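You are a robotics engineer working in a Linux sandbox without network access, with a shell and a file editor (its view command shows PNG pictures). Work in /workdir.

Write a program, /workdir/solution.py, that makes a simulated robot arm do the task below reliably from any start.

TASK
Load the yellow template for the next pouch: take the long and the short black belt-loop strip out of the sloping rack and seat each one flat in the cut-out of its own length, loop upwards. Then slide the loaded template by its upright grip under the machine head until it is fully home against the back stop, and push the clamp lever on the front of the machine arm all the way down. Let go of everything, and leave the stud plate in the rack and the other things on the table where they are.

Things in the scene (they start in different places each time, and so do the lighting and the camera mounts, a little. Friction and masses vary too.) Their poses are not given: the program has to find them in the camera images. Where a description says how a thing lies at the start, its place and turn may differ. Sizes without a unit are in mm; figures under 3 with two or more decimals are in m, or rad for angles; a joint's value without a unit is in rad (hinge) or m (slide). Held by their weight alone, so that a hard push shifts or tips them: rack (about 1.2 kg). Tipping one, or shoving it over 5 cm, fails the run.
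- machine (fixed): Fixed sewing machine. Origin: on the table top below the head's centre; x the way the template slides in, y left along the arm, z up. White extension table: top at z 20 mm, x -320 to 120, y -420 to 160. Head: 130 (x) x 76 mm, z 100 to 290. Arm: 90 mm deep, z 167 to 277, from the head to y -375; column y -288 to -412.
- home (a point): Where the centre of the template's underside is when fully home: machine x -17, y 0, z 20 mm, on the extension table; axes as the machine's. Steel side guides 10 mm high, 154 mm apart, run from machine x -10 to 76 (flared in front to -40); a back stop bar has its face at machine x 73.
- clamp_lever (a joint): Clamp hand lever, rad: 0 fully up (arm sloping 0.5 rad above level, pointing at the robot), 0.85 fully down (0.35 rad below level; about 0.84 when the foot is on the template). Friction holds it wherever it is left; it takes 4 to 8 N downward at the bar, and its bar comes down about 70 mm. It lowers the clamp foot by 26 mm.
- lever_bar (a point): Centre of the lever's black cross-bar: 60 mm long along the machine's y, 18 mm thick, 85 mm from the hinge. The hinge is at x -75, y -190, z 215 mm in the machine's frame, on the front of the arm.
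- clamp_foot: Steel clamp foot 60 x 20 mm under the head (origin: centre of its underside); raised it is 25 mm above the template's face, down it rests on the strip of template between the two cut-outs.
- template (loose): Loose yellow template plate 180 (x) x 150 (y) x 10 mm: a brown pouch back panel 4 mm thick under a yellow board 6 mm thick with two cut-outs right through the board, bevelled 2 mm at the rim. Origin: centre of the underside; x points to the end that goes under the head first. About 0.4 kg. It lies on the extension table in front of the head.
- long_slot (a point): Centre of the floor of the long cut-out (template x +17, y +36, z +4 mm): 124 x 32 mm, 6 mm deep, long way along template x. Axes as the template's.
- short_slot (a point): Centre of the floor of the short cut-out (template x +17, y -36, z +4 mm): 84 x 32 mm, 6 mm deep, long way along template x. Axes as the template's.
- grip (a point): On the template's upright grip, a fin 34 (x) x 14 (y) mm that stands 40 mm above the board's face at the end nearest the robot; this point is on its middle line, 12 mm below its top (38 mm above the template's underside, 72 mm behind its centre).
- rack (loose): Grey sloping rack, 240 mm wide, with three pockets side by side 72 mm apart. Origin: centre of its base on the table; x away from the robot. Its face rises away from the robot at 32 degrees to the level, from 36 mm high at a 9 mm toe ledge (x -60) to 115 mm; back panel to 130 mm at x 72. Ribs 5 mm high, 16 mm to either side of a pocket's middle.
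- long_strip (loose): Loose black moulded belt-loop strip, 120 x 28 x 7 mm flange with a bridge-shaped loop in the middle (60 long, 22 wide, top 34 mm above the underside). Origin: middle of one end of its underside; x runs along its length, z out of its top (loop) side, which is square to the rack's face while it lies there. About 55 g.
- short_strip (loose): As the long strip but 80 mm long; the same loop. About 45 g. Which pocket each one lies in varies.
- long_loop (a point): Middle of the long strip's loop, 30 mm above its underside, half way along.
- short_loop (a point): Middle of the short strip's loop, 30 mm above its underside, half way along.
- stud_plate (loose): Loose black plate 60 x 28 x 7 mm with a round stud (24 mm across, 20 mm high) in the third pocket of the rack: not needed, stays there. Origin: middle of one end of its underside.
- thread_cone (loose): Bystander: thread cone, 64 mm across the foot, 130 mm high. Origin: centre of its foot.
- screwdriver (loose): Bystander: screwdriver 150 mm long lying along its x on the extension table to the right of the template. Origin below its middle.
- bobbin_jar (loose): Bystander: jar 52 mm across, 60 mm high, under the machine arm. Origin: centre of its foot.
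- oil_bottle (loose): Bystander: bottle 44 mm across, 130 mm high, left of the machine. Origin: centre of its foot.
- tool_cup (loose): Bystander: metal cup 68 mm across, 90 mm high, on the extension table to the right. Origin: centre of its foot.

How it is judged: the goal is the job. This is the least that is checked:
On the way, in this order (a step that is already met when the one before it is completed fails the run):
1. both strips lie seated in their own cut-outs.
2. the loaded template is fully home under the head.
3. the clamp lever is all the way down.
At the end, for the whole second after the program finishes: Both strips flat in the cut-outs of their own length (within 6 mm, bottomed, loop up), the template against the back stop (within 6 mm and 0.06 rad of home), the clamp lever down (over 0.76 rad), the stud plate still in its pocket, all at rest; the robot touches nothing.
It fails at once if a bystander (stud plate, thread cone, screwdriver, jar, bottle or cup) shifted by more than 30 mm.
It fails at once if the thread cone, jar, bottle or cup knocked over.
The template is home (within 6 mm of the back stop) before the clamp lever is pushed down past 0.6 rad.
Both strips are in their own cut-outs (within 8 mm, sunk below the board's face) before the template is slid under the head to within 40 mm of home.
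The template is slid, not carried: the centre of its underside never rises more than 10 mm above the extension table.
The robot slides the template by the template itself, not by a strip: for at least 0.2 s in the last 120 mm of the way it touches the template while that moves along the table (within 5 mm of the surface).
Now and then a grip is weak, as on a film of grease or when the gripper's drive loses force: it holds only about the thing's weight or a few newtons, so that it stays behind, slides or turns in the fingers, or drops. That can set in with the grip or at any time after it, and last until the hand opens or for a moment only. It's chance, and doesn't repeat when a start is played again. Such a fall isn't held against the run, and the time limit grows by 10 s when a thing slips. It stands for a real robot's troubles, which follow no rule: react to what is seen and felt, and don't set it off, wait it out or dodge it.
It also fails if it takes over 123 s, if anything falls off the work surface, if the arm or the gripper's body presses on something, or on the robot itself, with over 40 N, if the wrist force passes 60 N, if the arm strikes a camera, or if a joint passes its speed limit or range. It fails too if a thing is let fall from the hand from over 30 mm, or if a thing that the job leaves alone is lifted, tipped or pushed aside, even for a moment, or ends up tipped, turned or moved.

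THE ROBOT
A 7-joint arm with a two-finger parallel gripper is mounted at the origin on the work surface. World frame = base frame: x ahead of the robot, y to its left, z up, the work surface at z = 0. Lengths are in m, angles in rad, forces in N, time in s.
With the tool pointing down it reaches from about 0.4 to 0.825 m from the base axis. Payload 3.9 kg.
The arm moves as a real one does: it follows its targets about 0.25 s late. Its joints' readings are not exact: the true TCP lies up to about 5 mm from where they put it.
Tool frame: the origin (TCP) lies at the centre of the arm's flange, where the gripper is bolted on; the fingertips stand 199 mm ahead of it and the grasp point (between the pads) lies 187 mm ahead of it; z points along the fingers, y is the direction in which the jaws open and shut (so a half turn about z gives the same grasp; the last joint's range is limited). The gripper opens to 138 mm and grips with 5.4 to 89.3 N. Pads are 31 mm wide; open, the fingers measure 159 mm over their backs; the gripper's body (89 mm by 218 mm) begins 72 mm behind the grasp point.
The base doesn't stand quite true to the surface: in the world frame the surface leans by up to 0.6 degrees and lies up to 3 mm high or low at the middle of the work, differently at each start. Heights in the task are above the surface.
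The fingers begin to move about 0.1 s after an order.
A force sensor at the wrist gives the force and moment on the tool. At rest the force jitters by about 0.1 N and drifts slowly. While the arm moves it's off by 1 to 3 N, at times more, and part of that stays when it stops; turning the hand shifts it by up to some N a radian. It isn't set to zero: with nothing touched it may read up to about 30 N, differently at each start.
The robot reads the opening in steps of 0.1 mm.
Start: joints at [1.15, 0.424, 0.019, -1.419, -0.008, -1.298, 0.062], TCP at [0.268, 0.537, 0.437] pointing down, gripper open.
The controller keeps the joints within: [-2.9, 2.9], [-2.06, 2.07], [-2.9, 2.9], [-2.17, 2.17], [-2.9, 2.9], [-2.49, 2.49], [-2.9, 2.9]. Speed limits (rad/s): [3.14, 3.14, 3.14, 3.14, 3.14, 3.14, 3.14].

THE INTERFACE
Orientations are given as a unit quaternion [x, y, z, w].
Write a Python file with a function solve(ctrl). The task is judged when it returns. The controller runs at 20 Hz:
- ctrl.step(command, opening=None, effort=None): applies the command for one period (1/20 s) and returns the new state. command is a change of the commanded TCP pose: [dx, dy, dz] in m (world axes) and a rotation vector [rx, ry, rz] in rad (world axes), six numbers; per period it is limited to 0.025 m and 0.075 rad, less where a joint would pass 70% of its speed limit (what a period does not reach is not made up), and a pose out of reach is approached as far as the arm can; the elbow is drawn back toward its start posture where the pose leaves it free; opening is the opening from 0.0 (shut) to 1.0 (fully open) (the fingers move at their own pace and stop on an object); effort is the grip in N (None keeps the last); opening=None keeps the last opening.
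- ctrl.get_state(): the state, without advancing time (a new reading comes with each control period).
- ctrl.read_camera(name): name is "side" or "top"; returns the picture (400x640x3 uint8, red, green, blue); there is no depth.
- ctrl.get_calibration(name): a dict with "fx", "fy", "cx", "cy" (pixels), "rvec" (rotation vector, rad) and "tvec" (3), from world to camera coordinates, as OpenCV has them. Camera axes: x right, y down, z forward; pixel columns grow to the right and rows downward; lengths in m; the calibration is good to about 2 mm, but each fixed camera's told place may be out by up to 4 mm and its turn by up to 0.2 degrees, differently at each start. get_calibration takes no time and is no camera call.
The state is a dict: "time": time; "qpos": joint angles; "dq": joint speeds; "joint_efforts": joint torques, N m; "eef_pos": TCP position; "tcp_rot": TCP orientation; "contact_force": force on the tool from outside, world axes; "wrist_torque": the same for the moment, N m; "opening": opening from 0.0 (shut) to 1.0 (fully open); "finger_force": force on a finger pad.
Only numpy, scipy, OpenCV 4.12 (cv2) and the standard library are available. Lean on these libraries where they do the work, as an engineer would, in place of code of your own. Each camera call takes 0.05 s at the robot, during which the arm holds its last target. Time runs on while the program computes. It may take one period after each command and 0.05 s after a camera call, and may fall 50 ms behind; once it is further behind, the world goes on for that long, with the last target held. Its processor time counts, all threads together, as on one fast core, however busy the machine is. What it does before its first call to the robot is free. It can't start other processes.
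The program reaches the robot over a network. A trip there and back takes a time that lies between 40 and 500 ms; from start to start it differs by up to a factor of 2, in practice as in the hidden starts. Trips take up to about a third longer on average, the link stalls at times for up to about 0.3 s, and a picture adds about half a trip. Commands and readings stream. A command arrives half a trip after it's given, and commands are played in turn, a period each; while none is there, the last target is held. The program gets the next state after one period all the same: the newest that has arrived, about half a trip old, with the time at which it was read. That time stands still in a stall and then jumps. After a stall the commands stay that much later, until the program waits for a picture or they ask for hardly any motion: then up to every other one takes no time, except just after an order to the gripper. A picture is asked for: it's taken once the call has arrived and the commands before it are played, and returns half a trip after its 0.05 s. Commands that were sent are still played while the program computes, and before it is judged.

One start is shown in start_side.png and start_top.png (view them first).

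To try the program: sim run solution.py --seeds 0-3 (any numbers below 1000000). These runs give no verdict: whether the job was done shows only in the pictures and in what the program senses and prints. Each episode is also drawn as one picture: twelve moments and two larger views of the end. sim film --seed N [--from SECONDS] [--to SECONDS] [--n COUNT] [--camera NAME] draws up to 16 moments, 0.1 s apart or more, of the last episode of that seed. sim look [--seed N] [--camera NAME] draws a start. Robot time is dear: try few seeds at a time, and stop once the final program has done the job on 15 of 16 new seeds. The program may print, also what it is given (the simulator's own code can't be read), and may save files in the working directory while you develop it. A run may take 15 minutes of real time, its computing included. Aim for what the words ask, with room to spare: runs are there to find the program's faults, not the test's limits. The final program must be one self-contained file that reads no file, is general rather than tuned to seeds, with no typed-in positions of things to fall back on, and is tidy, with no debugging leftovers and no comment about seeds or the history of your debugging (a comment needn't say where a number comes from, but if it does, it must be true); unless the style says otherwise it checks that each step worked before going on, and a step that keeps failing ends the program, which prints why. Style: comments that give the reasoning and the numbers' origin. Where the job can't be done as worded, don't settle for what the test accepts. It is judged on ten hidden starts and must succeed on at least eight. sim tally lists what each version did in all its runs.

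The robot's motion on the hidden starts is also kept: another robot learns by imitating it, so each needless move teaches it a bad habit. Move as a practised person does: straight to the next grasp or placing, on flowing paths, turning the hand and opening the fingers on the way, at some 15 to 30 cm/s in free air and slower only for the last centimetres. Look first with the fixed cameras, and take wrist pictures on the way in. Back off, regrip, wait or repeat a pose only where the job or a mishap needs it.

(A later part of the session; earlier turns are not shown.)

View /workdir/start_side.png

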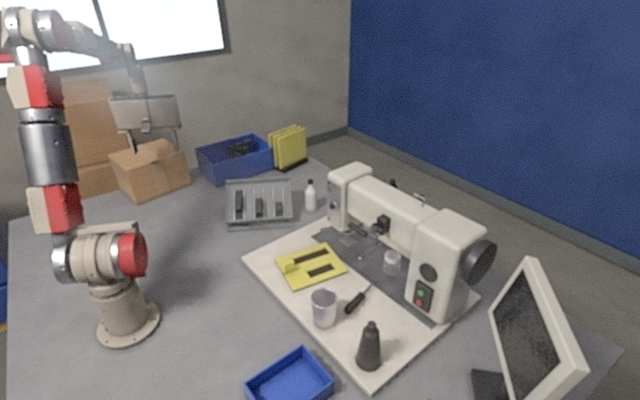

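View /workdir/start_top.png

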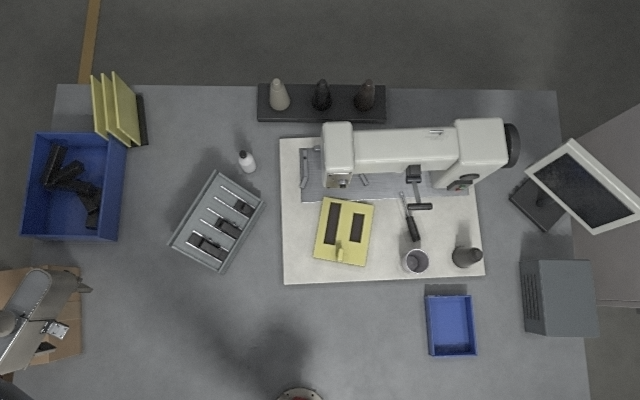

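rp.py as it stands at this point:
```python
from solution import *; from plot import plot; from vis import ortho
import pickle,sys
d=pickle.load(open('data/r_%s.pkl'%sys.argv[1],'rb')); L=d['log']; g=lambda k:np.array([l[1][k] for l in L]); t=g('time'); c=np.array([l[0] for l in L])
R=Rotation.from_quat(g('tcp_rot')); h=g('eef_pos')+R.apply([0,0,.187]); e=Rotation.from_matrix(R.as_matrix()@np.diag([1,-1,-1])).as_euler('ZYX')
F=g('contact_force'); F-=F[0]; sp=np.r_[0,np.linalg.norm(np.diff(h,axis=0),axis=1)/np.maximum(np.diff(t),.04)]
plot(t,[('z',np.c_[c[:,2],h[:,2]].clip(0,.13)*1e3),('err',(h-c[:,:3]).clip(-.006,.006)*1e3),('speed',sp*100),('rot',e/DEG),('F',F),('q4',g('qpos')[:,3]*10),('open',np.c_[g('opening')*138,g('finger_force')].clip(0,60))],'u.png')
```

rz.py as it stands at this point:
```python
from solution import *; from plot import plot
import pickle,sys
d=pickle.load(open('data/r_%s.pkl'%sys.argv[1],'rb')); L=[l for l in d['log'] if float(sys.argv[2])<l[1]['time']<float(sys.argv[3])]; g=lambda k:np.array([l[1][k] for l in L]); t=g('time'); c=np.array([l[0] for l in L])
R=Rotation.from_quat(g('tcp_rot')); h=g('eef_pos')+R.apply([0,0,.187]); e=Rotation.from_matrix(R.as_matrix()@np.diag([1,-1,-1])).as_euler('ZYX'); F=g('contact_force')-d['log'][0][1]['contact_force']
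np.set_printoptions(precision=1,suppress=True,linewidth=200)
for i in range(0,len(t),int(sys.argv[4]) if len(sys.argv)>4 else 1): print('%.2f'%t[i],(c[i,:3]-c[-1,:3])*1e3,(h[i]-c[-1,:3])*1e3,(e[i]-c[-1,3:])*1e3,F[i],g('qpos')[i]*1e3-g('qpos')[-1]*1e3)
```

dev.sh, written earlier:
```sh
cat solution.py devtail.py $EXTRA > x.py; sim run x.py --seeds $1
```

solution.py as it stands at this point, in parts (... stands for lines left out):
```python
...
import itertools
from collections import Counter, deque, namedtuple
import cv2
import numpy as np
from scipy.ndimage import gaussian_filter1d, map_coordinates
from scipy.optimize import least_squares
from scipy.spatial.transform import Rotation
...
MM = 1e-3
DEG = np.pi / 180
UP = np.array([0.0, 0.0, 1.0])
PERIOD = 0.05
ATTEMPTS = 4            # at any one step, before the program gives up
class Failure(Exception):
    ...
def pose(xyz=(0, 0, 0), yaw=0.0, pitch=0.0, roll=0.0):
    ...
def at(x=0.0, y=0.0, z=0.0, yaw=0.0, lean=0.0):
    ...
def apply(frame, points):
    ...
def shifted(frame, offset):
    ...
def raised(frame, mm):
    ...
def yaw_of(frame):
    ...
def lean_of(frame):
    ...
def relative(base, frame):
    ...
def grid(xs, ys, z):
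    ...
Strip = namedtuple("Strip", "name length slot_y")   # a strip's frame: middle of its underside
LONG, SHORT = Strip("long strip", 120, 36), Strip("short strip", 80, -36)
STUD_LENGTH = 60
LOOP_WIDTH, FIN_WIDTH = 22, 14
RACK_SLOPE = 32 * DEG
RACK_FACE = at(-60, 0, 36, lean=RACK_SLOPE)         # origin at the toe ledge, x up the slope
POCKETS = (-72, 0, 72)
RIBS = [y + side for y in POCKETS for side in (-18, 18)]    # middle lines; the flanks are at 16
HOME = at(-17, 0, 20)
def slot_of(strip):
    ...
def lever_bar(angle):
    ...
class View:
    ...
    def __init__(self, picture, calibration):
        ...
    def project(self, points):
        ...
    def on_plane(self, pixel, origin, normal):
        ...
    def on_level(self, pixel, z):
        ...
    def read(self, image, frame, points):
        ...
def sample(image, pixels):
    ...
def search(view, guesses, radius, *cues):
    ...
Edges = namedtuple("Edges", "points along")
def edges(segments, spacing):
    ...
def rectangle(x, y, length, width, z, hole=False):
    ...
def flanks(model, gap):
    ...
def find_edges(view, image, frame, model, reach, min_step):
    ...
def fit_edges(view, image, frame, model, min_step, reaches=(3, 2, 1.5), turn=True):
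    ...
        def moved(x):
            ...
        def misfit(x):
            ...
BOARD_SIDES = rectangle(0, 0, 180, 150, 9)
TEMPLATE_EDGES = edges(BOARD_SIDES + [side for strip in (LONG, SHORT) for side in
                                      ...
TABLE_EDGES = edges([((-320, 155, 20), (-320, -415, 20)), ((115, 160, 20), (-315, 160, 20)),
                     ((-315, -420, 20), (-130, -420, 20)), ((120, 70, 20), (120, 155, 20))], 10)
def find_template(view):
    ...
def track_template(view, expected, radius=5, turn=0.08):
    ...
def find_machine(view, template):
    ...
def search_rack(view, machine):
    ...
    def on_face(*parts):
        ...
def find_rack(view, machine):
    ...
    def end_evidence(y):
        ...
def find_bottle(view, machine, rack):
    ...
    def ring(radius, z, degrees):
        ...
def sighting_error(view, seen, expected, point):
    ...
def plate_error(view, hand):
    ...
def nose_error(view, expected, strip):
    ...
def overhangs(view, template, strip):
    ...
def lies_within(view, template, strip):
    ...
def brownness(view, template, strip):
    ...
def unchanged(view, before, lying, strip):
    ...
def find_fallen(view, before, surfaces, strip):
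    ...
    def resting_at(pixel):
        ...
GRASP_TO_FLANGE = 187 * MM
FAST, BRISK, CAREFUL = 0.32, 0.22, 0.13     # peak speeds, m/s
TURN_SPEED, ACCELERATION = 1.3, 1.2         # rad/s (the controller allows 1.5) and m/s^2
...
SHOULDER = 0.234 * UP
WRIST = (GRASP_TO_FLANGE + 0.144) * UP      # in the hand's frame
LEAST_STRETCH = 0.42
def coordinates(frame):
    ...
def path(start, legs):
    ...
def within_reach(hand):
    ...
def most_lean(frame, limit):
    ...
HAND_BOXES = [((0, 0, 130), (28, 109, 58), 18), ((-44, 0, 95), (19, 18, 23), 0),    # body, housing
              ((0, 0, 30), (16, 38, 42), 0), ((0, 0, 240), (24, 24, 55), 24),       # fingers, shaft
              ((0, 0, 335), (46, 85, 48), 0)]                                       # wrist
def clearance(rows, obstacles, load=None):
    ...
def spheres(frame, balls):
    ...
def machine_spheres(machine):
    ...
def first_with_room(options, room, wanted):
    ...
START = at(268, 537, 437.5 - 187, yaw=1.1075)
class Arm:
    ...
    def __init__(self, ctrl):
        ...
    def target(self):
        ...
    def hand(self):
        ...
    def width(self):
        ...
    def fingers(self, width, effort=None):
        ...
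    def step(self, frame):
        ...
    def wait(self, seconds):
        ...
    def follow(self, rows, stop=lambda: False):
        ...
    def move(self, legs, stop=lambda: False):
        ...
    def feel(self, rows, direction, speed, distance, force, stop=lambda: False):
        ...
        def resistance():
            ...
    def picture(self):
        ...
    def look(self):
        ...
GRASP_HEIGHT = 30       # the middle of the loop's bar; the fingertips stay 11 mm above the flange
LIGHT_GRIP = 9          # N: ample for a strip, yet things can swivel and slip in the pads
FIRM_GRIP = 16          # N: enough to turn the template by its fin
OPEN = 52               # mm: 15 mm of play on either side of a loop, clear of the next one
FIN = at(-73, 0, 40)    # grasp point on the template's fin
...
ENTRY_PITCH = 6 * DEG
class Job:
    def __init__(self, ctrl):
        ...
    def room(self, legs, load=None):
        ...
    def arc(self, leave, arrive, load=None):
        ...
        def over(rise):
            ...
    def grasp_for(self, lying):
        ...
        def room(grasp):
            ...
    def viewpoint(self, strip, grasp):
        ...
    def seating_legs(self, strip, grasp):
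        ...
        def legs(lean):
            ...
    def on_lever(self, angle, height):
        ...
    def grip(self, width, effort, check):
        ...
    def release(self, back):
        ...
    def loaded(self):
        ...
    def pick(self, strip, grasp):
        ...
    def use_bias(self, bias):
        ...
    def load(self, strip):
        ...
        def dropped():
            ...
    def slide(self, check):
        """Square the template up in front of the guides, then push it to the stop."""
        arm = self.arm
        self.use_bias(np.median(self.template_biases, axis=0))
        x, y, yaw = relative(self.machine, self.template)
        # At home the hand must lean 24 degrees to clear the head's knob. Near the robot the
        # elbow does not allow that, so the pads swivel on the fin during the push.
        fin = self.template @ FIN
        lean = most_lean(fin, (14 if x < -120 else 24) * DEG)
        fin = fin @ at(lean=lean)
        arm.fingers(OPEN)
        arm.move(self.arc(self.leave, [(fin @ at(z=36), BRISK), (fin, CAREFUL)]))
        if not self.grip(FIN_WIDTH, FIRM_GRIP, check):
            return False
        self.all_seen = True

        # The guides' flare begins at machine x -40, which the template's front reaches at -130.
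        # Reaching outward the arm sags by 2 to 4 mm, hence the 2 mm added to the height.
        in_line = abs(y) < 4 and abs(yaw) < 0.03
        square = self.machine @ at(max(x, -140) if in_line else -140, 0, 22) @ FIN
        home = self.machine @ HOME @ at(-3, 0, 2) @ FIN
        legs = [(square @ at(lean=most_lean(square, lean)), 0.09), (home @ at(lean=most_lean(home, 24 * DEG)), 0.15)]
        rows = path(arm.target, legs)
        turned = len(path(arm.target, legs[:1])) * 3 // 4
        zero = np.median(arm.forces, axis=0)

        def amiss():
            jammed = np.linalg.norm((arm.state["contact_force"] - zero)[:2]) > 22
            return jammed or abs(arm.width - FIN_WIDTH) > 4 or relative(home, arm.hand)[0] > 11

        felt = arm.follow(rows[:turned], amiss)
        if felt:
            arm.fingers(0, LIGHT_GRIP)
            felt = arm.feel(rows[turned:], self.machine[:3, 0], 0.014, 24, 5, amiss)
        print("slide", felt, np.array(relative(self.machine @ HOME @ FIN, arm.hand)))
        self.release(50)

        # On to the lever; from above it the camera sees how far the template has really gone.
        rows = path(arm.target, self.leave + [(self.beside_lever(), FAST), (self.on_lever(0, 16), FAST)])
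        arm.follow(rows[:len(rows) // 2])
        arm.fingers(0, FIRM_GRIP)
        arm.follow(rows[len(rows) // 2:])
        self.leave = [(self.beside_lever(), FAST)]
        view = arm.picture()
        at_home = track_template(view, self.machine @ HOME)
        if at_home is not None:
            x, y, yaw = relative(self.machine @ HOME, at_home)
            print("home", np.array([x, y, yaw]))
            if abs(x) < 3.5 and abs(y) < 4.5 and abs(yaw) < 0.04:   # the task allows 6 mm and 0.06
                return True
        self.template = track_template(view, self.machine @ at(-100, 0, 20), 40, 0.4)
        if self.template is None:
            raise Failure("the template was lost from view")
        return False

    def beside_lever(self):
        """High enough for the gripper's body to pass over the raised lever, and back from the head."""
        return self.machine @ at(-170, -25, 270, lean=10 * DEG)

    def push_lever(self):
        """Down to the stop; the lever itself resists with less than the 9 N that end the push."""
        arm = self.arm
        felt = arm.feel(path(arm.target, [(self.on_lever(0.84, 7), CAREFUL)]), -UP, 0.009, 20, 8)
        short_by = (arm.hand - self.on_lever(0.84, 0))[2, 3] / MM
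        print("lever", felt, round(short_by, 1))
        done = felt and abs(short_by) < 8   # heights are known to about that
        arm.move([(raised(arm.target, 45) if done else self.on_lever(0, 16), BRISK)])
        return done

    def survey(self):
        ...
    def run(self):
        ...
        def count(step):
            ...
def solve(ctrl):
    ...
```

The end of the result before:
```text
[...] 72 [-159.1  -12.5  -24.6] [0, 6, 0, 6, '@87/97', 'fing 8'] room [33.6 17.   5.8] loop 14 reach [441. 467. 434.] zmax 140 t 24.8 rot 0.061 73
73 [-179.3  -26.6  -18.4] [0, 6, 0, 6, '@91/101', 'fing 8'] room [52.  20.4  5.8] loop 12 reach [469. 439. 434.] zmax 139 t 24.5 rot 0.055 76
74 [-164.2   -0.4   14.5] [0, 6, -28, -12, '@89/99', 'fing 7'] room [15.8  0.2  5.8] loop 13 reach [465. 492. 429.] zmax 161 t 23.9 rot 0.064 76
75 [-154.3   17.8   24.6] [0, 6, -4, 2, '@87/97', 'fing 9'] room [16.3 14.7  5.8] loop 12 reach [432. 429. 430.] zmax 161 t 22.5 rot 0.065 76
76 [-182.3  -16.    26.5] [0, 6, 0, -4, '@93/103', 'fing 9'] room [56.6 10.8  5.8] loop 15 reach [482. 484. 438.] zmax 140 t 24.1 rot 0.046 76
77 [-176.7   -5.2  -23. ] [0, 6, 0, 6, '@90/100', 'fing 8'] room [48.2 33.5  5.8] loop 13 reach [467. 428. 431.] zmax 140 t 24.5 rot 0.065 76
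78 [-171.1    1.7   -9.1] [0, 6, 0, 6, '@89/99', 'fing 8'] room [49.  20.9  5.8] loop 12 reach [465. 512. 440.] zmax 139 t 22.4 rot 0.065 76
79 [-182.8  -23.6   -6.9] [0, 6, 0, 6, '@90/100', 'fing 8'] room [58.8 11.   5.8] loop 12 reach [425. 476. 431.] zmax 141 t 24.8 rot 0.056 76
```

```bash
cd /workdir; sed -i 's/at(-170, -25, 270, lean=10 \* DEG)/at(-170, -25, 295, lean=10 * DEG)/; s/self.on_lever(0, 16)/self.on_lever(0, 20)/' solution.py; rm data/r_*; sh dev.sh 1-3; sh dev.sh 49
```

```text
seed 1: ran (33.67 s, 0.38 s of it while the program computed)
  peaks (forces smoothed over 0.04 s; joint_speed as a share of its limit): {'wrist_N': 27.95, 'joint_speed': 0.51}
  printed:
    settle [-2.22  2.48  0.11]
    plate [ 5.75 -4.84  0.  ]
    settle [-1.07  0.35 -1.18]
    nose [-2.15  1.89 -0.  ] plate [-0.  0.  0.]
    lean 6 0 felt True 0.3 [-0.41  0.74]
    moved [ 0.25  0.09 -0.  ] [array([ 0.93, -0.87,  0.81,  0.84]), array([-0.06, -1.36,  0.08,  0.68])] [np.float32(0.06558586), np.float32(0.0016181916)]
    settle [-0.33  0.98 -1.26]
    nose [4.48 0.19 0.  ] plate [-0.  0. -0.]
    lean 2 -4 felt True 2.2 [1.17 0.51]
    moved [ 0.57 -0.12 -0.  ] [array([ 0.44, -1.91,  0.87,  0.42]), array([ 0.31, -1.47,  0.41,  1.25])] [np.float32(0.060595017), np.float32(0.06924422)]
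    slide True [ 2.86 -0.41  0.  ]
    home [-0.57  1.61  0.  ]
    lever True 0.7
    id 186 t 31.7
seed 2: ran (36.43 s, 0.36 s of it while the program computed)
  peaks (forces smoothed over 0.04 s; joint_speed as a share of its limit): {'wrist_N': 30.44, 'joint_speed': 0.44}
  printed:
    settle [-3.85  7.39  0.09]
    plate [-6.59  2.68  0.  ]
    settle [ 0.97 -4.02 -1.31]
    nose [ 0.06 -1.47 -0.  ] plate [ 0. -0.  0.]
    lean 6 0 felt True -0.8 [-0.04 -1.04]
    moved [-0.28 -0.94 -0.  ] [array([0.85, 0.77, 1.5 , 0.89]), array([-0.12,  0.34,  0.95,  0.62])] [np.float32(0.07207689), np.float32(0.0008267909)]
    settle [ 0.89 -0.19 -1.32]
    nose [ 2.57  2.63 -0.  ] plate [ 0.  0. -0.]
    lean 6 0 felt True -1.9 [ 0.69 -1.22]
    moved [ 0.35  0.24 -0.  ] [array([0.45, 0.2 , 1.84, 1.65]), array([1.61, 0.17, 1.31, 1.31])] [np.float32(0.07397873), np.float32(0.07347312)]
    slide True [ 1.36 -1.45  0.  ]
    home [-0.59 -0.4   0.  ]
    lever True 54.0
    lever True -0.9
    id 2579 t 34.5
seed 3: ran (32.07 s, 0.37 s of it while the program computed)
  peaks (forces smoothed over 0.04 s; joint_speed as a share of its limit): {'wrist_N': 29.47, 'joint_speed': 0.51}
  printed:
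    settle [-0.18  0.75 -0.05]
    plate [2.38 4.73 0.  ]
    settle [ 0.08 -1.62 -0.15]
    nose [-3.87 -1.01  0.  ] plate [-0. -0.  0.]
    lean 6 0 felt True -0.3 [ 0.04 -0.18]
    moved [ 0.1  -0.24 -0.  ] [array([1.04, 0.82, 0.99, 0.98]), array([-0.62,  0.38,  0.8 ,  0.51])] [np.float32(0.059266157), np.float32(0.0011363849)]
    settle [-0.34  0.31 -0.38]
    nose [ 3.1   0.07 -0.  ] plate [ 0. -0. -0.]
    lean 2 -4 felt True 1.8 [1.72 0.45]
    moved [ 0.3  -0.31 -0.  ] [array([0.91, 0.39, 1.56,  nan]), array([0.75, 0.41, 1.75, 0.64])] [np.float32(0.059377283), np.float32(0.06852336)]
    slide True [ 2.8  -0.92  0.01]
    home [-0.39 -1.4   0.02]
    lever True -2.4
    id 98016 t 30.3
seed 1 drawn, picture: /workdir/pics/film_11_1.png
seed 2 drawn, picture: /workdir/pics/film_11_2.png
seed 3 drawn, picture: /workdir/pics/film_11_3.png
3 run
seed 49: ran (33.35 s, 0.33 s of it while the program computed)
  peaks (forces smoothed over 0.04 s; joint_speed as a share of its limit): {'wrist_N': 22.27, 'joint_speed': 0.39}
  printed:
    settle [-2.84  7.2   0.39]
    plate [-2.61  5.18  0.  ]
    settle [-0.61  0.01 -0.47]
    nose [ 3.4  -1.17 -0.  ] plate [ 0. -0.  0.]
    lean 6 0 felt True 0.8 [ 0.74 -1.39]
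    moved [-0.05 -0.23 -0.01] [array([1.43, 1.34, 0.75, 0.81]), array([0.12, 0.46, 0.76, 0.31])] [np.float32(0.044620167), np.float32(0.0048868507)]
    settle [ 0.15 -1.22  0.66]
    nose [ 0.31 -0.16 -0.  ] plate [0. 0. 0.]
    lean -2 0 felt True -0.6 [-0.05 -1.65]
    moved [ 0.14 -0.14  0.  ] [array([1.55, 1.21, 1.13,  nan]), array([1.41, 0.38, 1.05, 1.63])] [np.float32(0.051415257), np.float32(0.045037873)]
    slide True [ 3.77 -2.42  0.  ]
    home [-0.28 -1.38  0.  ]
    lever True -0.1
    id 94168 t 31.5
seed 49 drawn, picture: /workdir/pics/film_12_49.png
1 run
```

```bash
cd /workdir; python3 rp.py 94168; cp u.png s.png; python3 rp.py 2579; python3 rz.py 2579 2.6 5.2 2; python3 rz.py 2579 28.2 31 2
```

View /workdir/u.png

View /workdir/s.png

```text
2.62 [-10.3   7.9  28.1] [-82.1  56.3  59.4] [ 10.3 158.5   1.6] [ 0.3 -0.8  0. ] [ 354.6  -77.8 -157.9   26.2 -277.2 -135.3  451.8]
2.71 [-3.1  2.9 25.6] [-63.8  42.   53.7] [  5.9 127.7  -0.3] [ 0.3  0.3 -0.8] [ 287.5  -69.3 -137.6   16.4 -227.8 -103.6  367. ]
2.81 [ 1.  -0.  24.2] [-44.8  27.2  47.2] [11.6 97.4 -8.5] [-0.6 -0.8 -1.7] [ 214.7  -57.5 -110.7    9.  -178.3  -73.4  271.5]
2.91 [ 2.8 -1.3 23.6] [-29.3  15.5  41.7] [ 10.1  69.4 -10.2] [-0.7  0.3 -1. ] [ 150.4  -45.3  -84.2    5.  -128.6  -51.1  189.4]
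3.02 [ 3.2 -1.6 23.4] [-14.7   4.4  36.6] [  8.3  43.4 -12.6] [ 0.5 -1.  -0.2] [ 89.3 -32.4 -57.3   3.3 -82.2 -32.9 112.9]
3.12 [ 3.2 -1.6 23.4] [-6.2 -2.1 33.8] [  7.2  28.3 -14. ] [ 0.6 -0.1 -0.1] [ 53.2 -24.2 -40.6   3.2 -55.  -23.5  68.3]
3.22 [ 3.2 -1.6 23.4] [ 0.3 -7.5 31.5] [  5.4  17.  -15. ] [-0.  -1.4 -0.3] [ 25.8 -17.7 -28.4   3.2 -34.3 -16.8  34.5]
3.32 [ 3.2 -1.6 23.4] [  5.1 -11.5  29.2] [ -2.3   9.7 -14.4] [ 0.7 -1.   0.3] [ 10.8 -11.7 -24.3   3.2 -18.3 -10.1  15.4]
3.40 [ 3.2 -1.6 23.4] [  7.  -12.2  27.2] [ -5.3   6.5 -13. ] [ 1.4 -1.8  0. ] [  4.3  -7.4 -20.8   3.2 -11.1  -6.1   7. ]
3.98 [ 3.2 -1.6 23.4] [ 1.2  2.6 23.4] [ 6.5 -1.5  1.5] [ 0.   0.1 -0. ] [ 2.5 -0.   4.8  1.2 -0.1 -0.6 -1.3]
4.08 [ 3.2 -1.6 23.4] [ 2.3  0.3 23.3] [ 3.1 -0.8  0.7] [ 0.8 -0.6 -0.1] [ 0.8  0.   2.4  1.2 -0.1 -0.6 -1.3]
4.18 [ 3.2 -1.6 23.4] [ 2.8 -0.8 23.3] [ 1.5 -0.4  0.2] [-0.5 -0.2  0.5] [ 0.3  0.   1.   1.2 -0.  -0.6 -1.3]
4.28 [ 3.2 -1.6 23.4] [ 3.1 -1.5 23.2] [ 0.6 -0.2 -0. ] [ 0.3 -0.   0.4] [ 0.   0.   0.1  1.2 -0.  -0.6 -1.3]
4.84 [ 3.  -1.  23.1] [ 2.9 -0.9 23.3] [ 0.3 -0.4  0.2] [0.6 0.3 0.2] [ 1.2  0.1  0.   1.2 -0.  -0.1 -0.1]
4.95 [ 2.6 -0.9 20.1] [ 3.1 -1.3 23.3] [-0.5 -0.3  0.3] [ 0.3 -0.1  0.2] [ 0.6  0.1 -0.   1.2 -0.  -0.1  0. ]
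5.05 [ 1.5 -0.5 12. ] [ 2.7 -1.7 22.8] [-1.2  0.5  1.1] [-0.1 -0.1 -0.2] [ 0.2  0.1 -0.   0.1 -0.  -0.1  0. ]
5.15 [0. 0. 0.] [ 2.7 -1.8 22.8] [-1.4  0.5  1. ] [ 0.2 -0.2  0.3] [0. 0. 0. 0. 0. 0. 0.]
28.21 [ 30.3 173.8 -41.3] [  74.2  181.9 -150.9] [  -7.2 -235.6    1.7] [ 0.3 -1.   0.7] [ 372.5   94.3   -7.7 -318.4  -24.9  662.2  362.2]
28.32 [ 19.5 161.7 -12.3] [  62.7  183.2 -133.2] [  -4.5 -214.4    2.1] [-1.2 -1.2 -0.3] [ 379.1   56.7  -14.3 -312.6  -30.6  597.5  364.8]
28.36 [ 10.3 140.2  13.2] [  59.7  183.9 -124.9] [  -2.5 -206.7    2.5] [-0.3 -0.2  0.9] [ 380.8   42.2  -15.7 -305.   -33.2  568.   365.5]
28.52 [  3.7 111.   32.6] [ 46.4 181.6 -88.3] [  -0.8 -164.9    3.3] [ 0.8  1.  -0.7] [ 377.9  -13.2  -19.7 -259.2  -44.   425.3  366.6]
28.60 [ 0.  78.3 44.6] [ 38.7 178.6 -66.1] [  -1.  -137.8    4.2] [ 0.1  0.6 -1.1] [ 370.7  -41.3  -19.7 -224.7  -48.1  336.   363.4]
28.71 [-1.  47.2 49.5] [ 29.4 170.5 -38.2] [  -0.2 -105.6    3.7] [ 1.8  0.4 -0.2] [ 353.8  -71.   -19.7 -177.1  -50.7  226.5  349.1]
28.82 [-0.6 22.3 50.2] [ 20.1 155.6 -13. ] [  3.  -72.1   0.7] [0.4 1.6 0.8] [ 324.4  -90.3  -20.4 -125.4  -50.5  122.   318.5]
28.91 [-0.2  6.7 50.4] [ 13.6 135.3   7.1] [  3.3 -47.8  -1.6] [-1.6  1.3  0.6] [287.  -98.1 -24.1 -76.8 -46.   40.9 277.8]
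29.02 [-0.   0.5 50.5] [  7.4 106.1  26.6] [  2.2 -26.7  -2. ] [ 0.3  0.3 -1.3] [232.1 -98.  -29.7 -21.4 -35.6 -37.  217.6]
29.61 [ 0.   0.  50.5] [-0.5  1.7 50.9] [-3.5 -2.  -0.4] [ 0.2 -0.7  0.1] [  31.5  -43.   -31.4  120.8    2.7 -157.8   17.7]
29.71 [ 0.  0. 50.] [ 1.9  5.6 50.7] [ 7.2 -0.9  0.1] [-1.1 -0.3  0.6] [  36.8  -41.   -29.1  123.3    2.8 -159.6   14.5]
29.79 [ 0.   0.  47.4] [ 2.1  4.9 50.5] [ 7.  -0.7  0.7] [-0.7 -0.7 -0.3] [  34.6  -39.9  -28.2  124.5    3.4 -160.1   13.1]
29.89 [ 0.   0.  41.7] [ 1.   1.8 50.4] [ 2.2 -0.3  0.6] [-1.3 -0.8 -0.2] [  29.1  -39.2  -28.3  125.2    3.4 -160.5   12.5]
30.00 [ 0.   0.  32.7] [ 0.3  0.1 50.3] [-0.8 -0.2  0.7] [-0.8 -0.8  0.2] [  26.   -39.   -28.2  125.3    3.4 -160.6   12.4]
30.11 [ 0.   0.  21.2] [ 0.3 -0.3 50.2] [-1.6 -0.3  1.5] [-0.6 -0.5  0.1] [  22.9  -39.   -25.7  125.3    3.4 -160.6   12.5]
30.19 [0.  0.  8.4] [ 1.5 -0.7 50.2] [-0.8 -3.2  0.5] [-1.4 -0.1  0.1] [  20.8  -38.9  -22.8  125.3    2.7 -157.5   12.4]
30.31 [ 0.   0.  -4.3] [ 3.2 -1.1 46.2] [ 0.8 -7.  -1.9] [-0.4 -0.8  0.7] [  18.9  -37.1  -18.6  117.3    0.9 -143.    12.4]
30.41 [  0.    0.  -15.5] [ 2.4 -0.4 37.1] [ 0.3 -4.  -0.6] [-0.3  0.2  0.1] [  16.8  -33.3  -15.   100.2    0.8 -125.3   12.4]
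30.51 [  0.   0. -24.] [ 1.4 -0.8 26.3] [-2.1 -2.  -0.3] [-0.5 -0.3  0.1] [  13.8  -28.2  -12.1   80.2    0.7 -102.    12.4]
30.61 [  0.    0.  -29.2] [-3.  -0.6 15.4] [2.3 8.3 0.7] [-10.6   3.2   9.7] [ 10.9 -24.  -10.3  59.5  -0.4 -87.5   5.3]
30.71 [  0.    0.  -30.4] [-3.6 -2.2  2.9] [-0.2  8.5  0.1] [-7.2  1.2  5.2] [  6.1 -16.2  -7.3  38.3   0.1 -58.5   3.2]
30.81 [  0.    0.  -24.8] [-3.3 -3.2 -8. ] [-0.2  7.2 -1.5] [-5.3  0.9  4.4] [  3.1  -8.9  -4.3  20.1  -0.  -31.4   1.1]
30.90 [  0.    0.  -10.1] [ -3.   -3.5 -16.6] [-0.2  6.5 -2.3] [-5.   0.7  3.5] [  1.   -2.8  -1.5   6.1   0.  -10.2   0. ]
```

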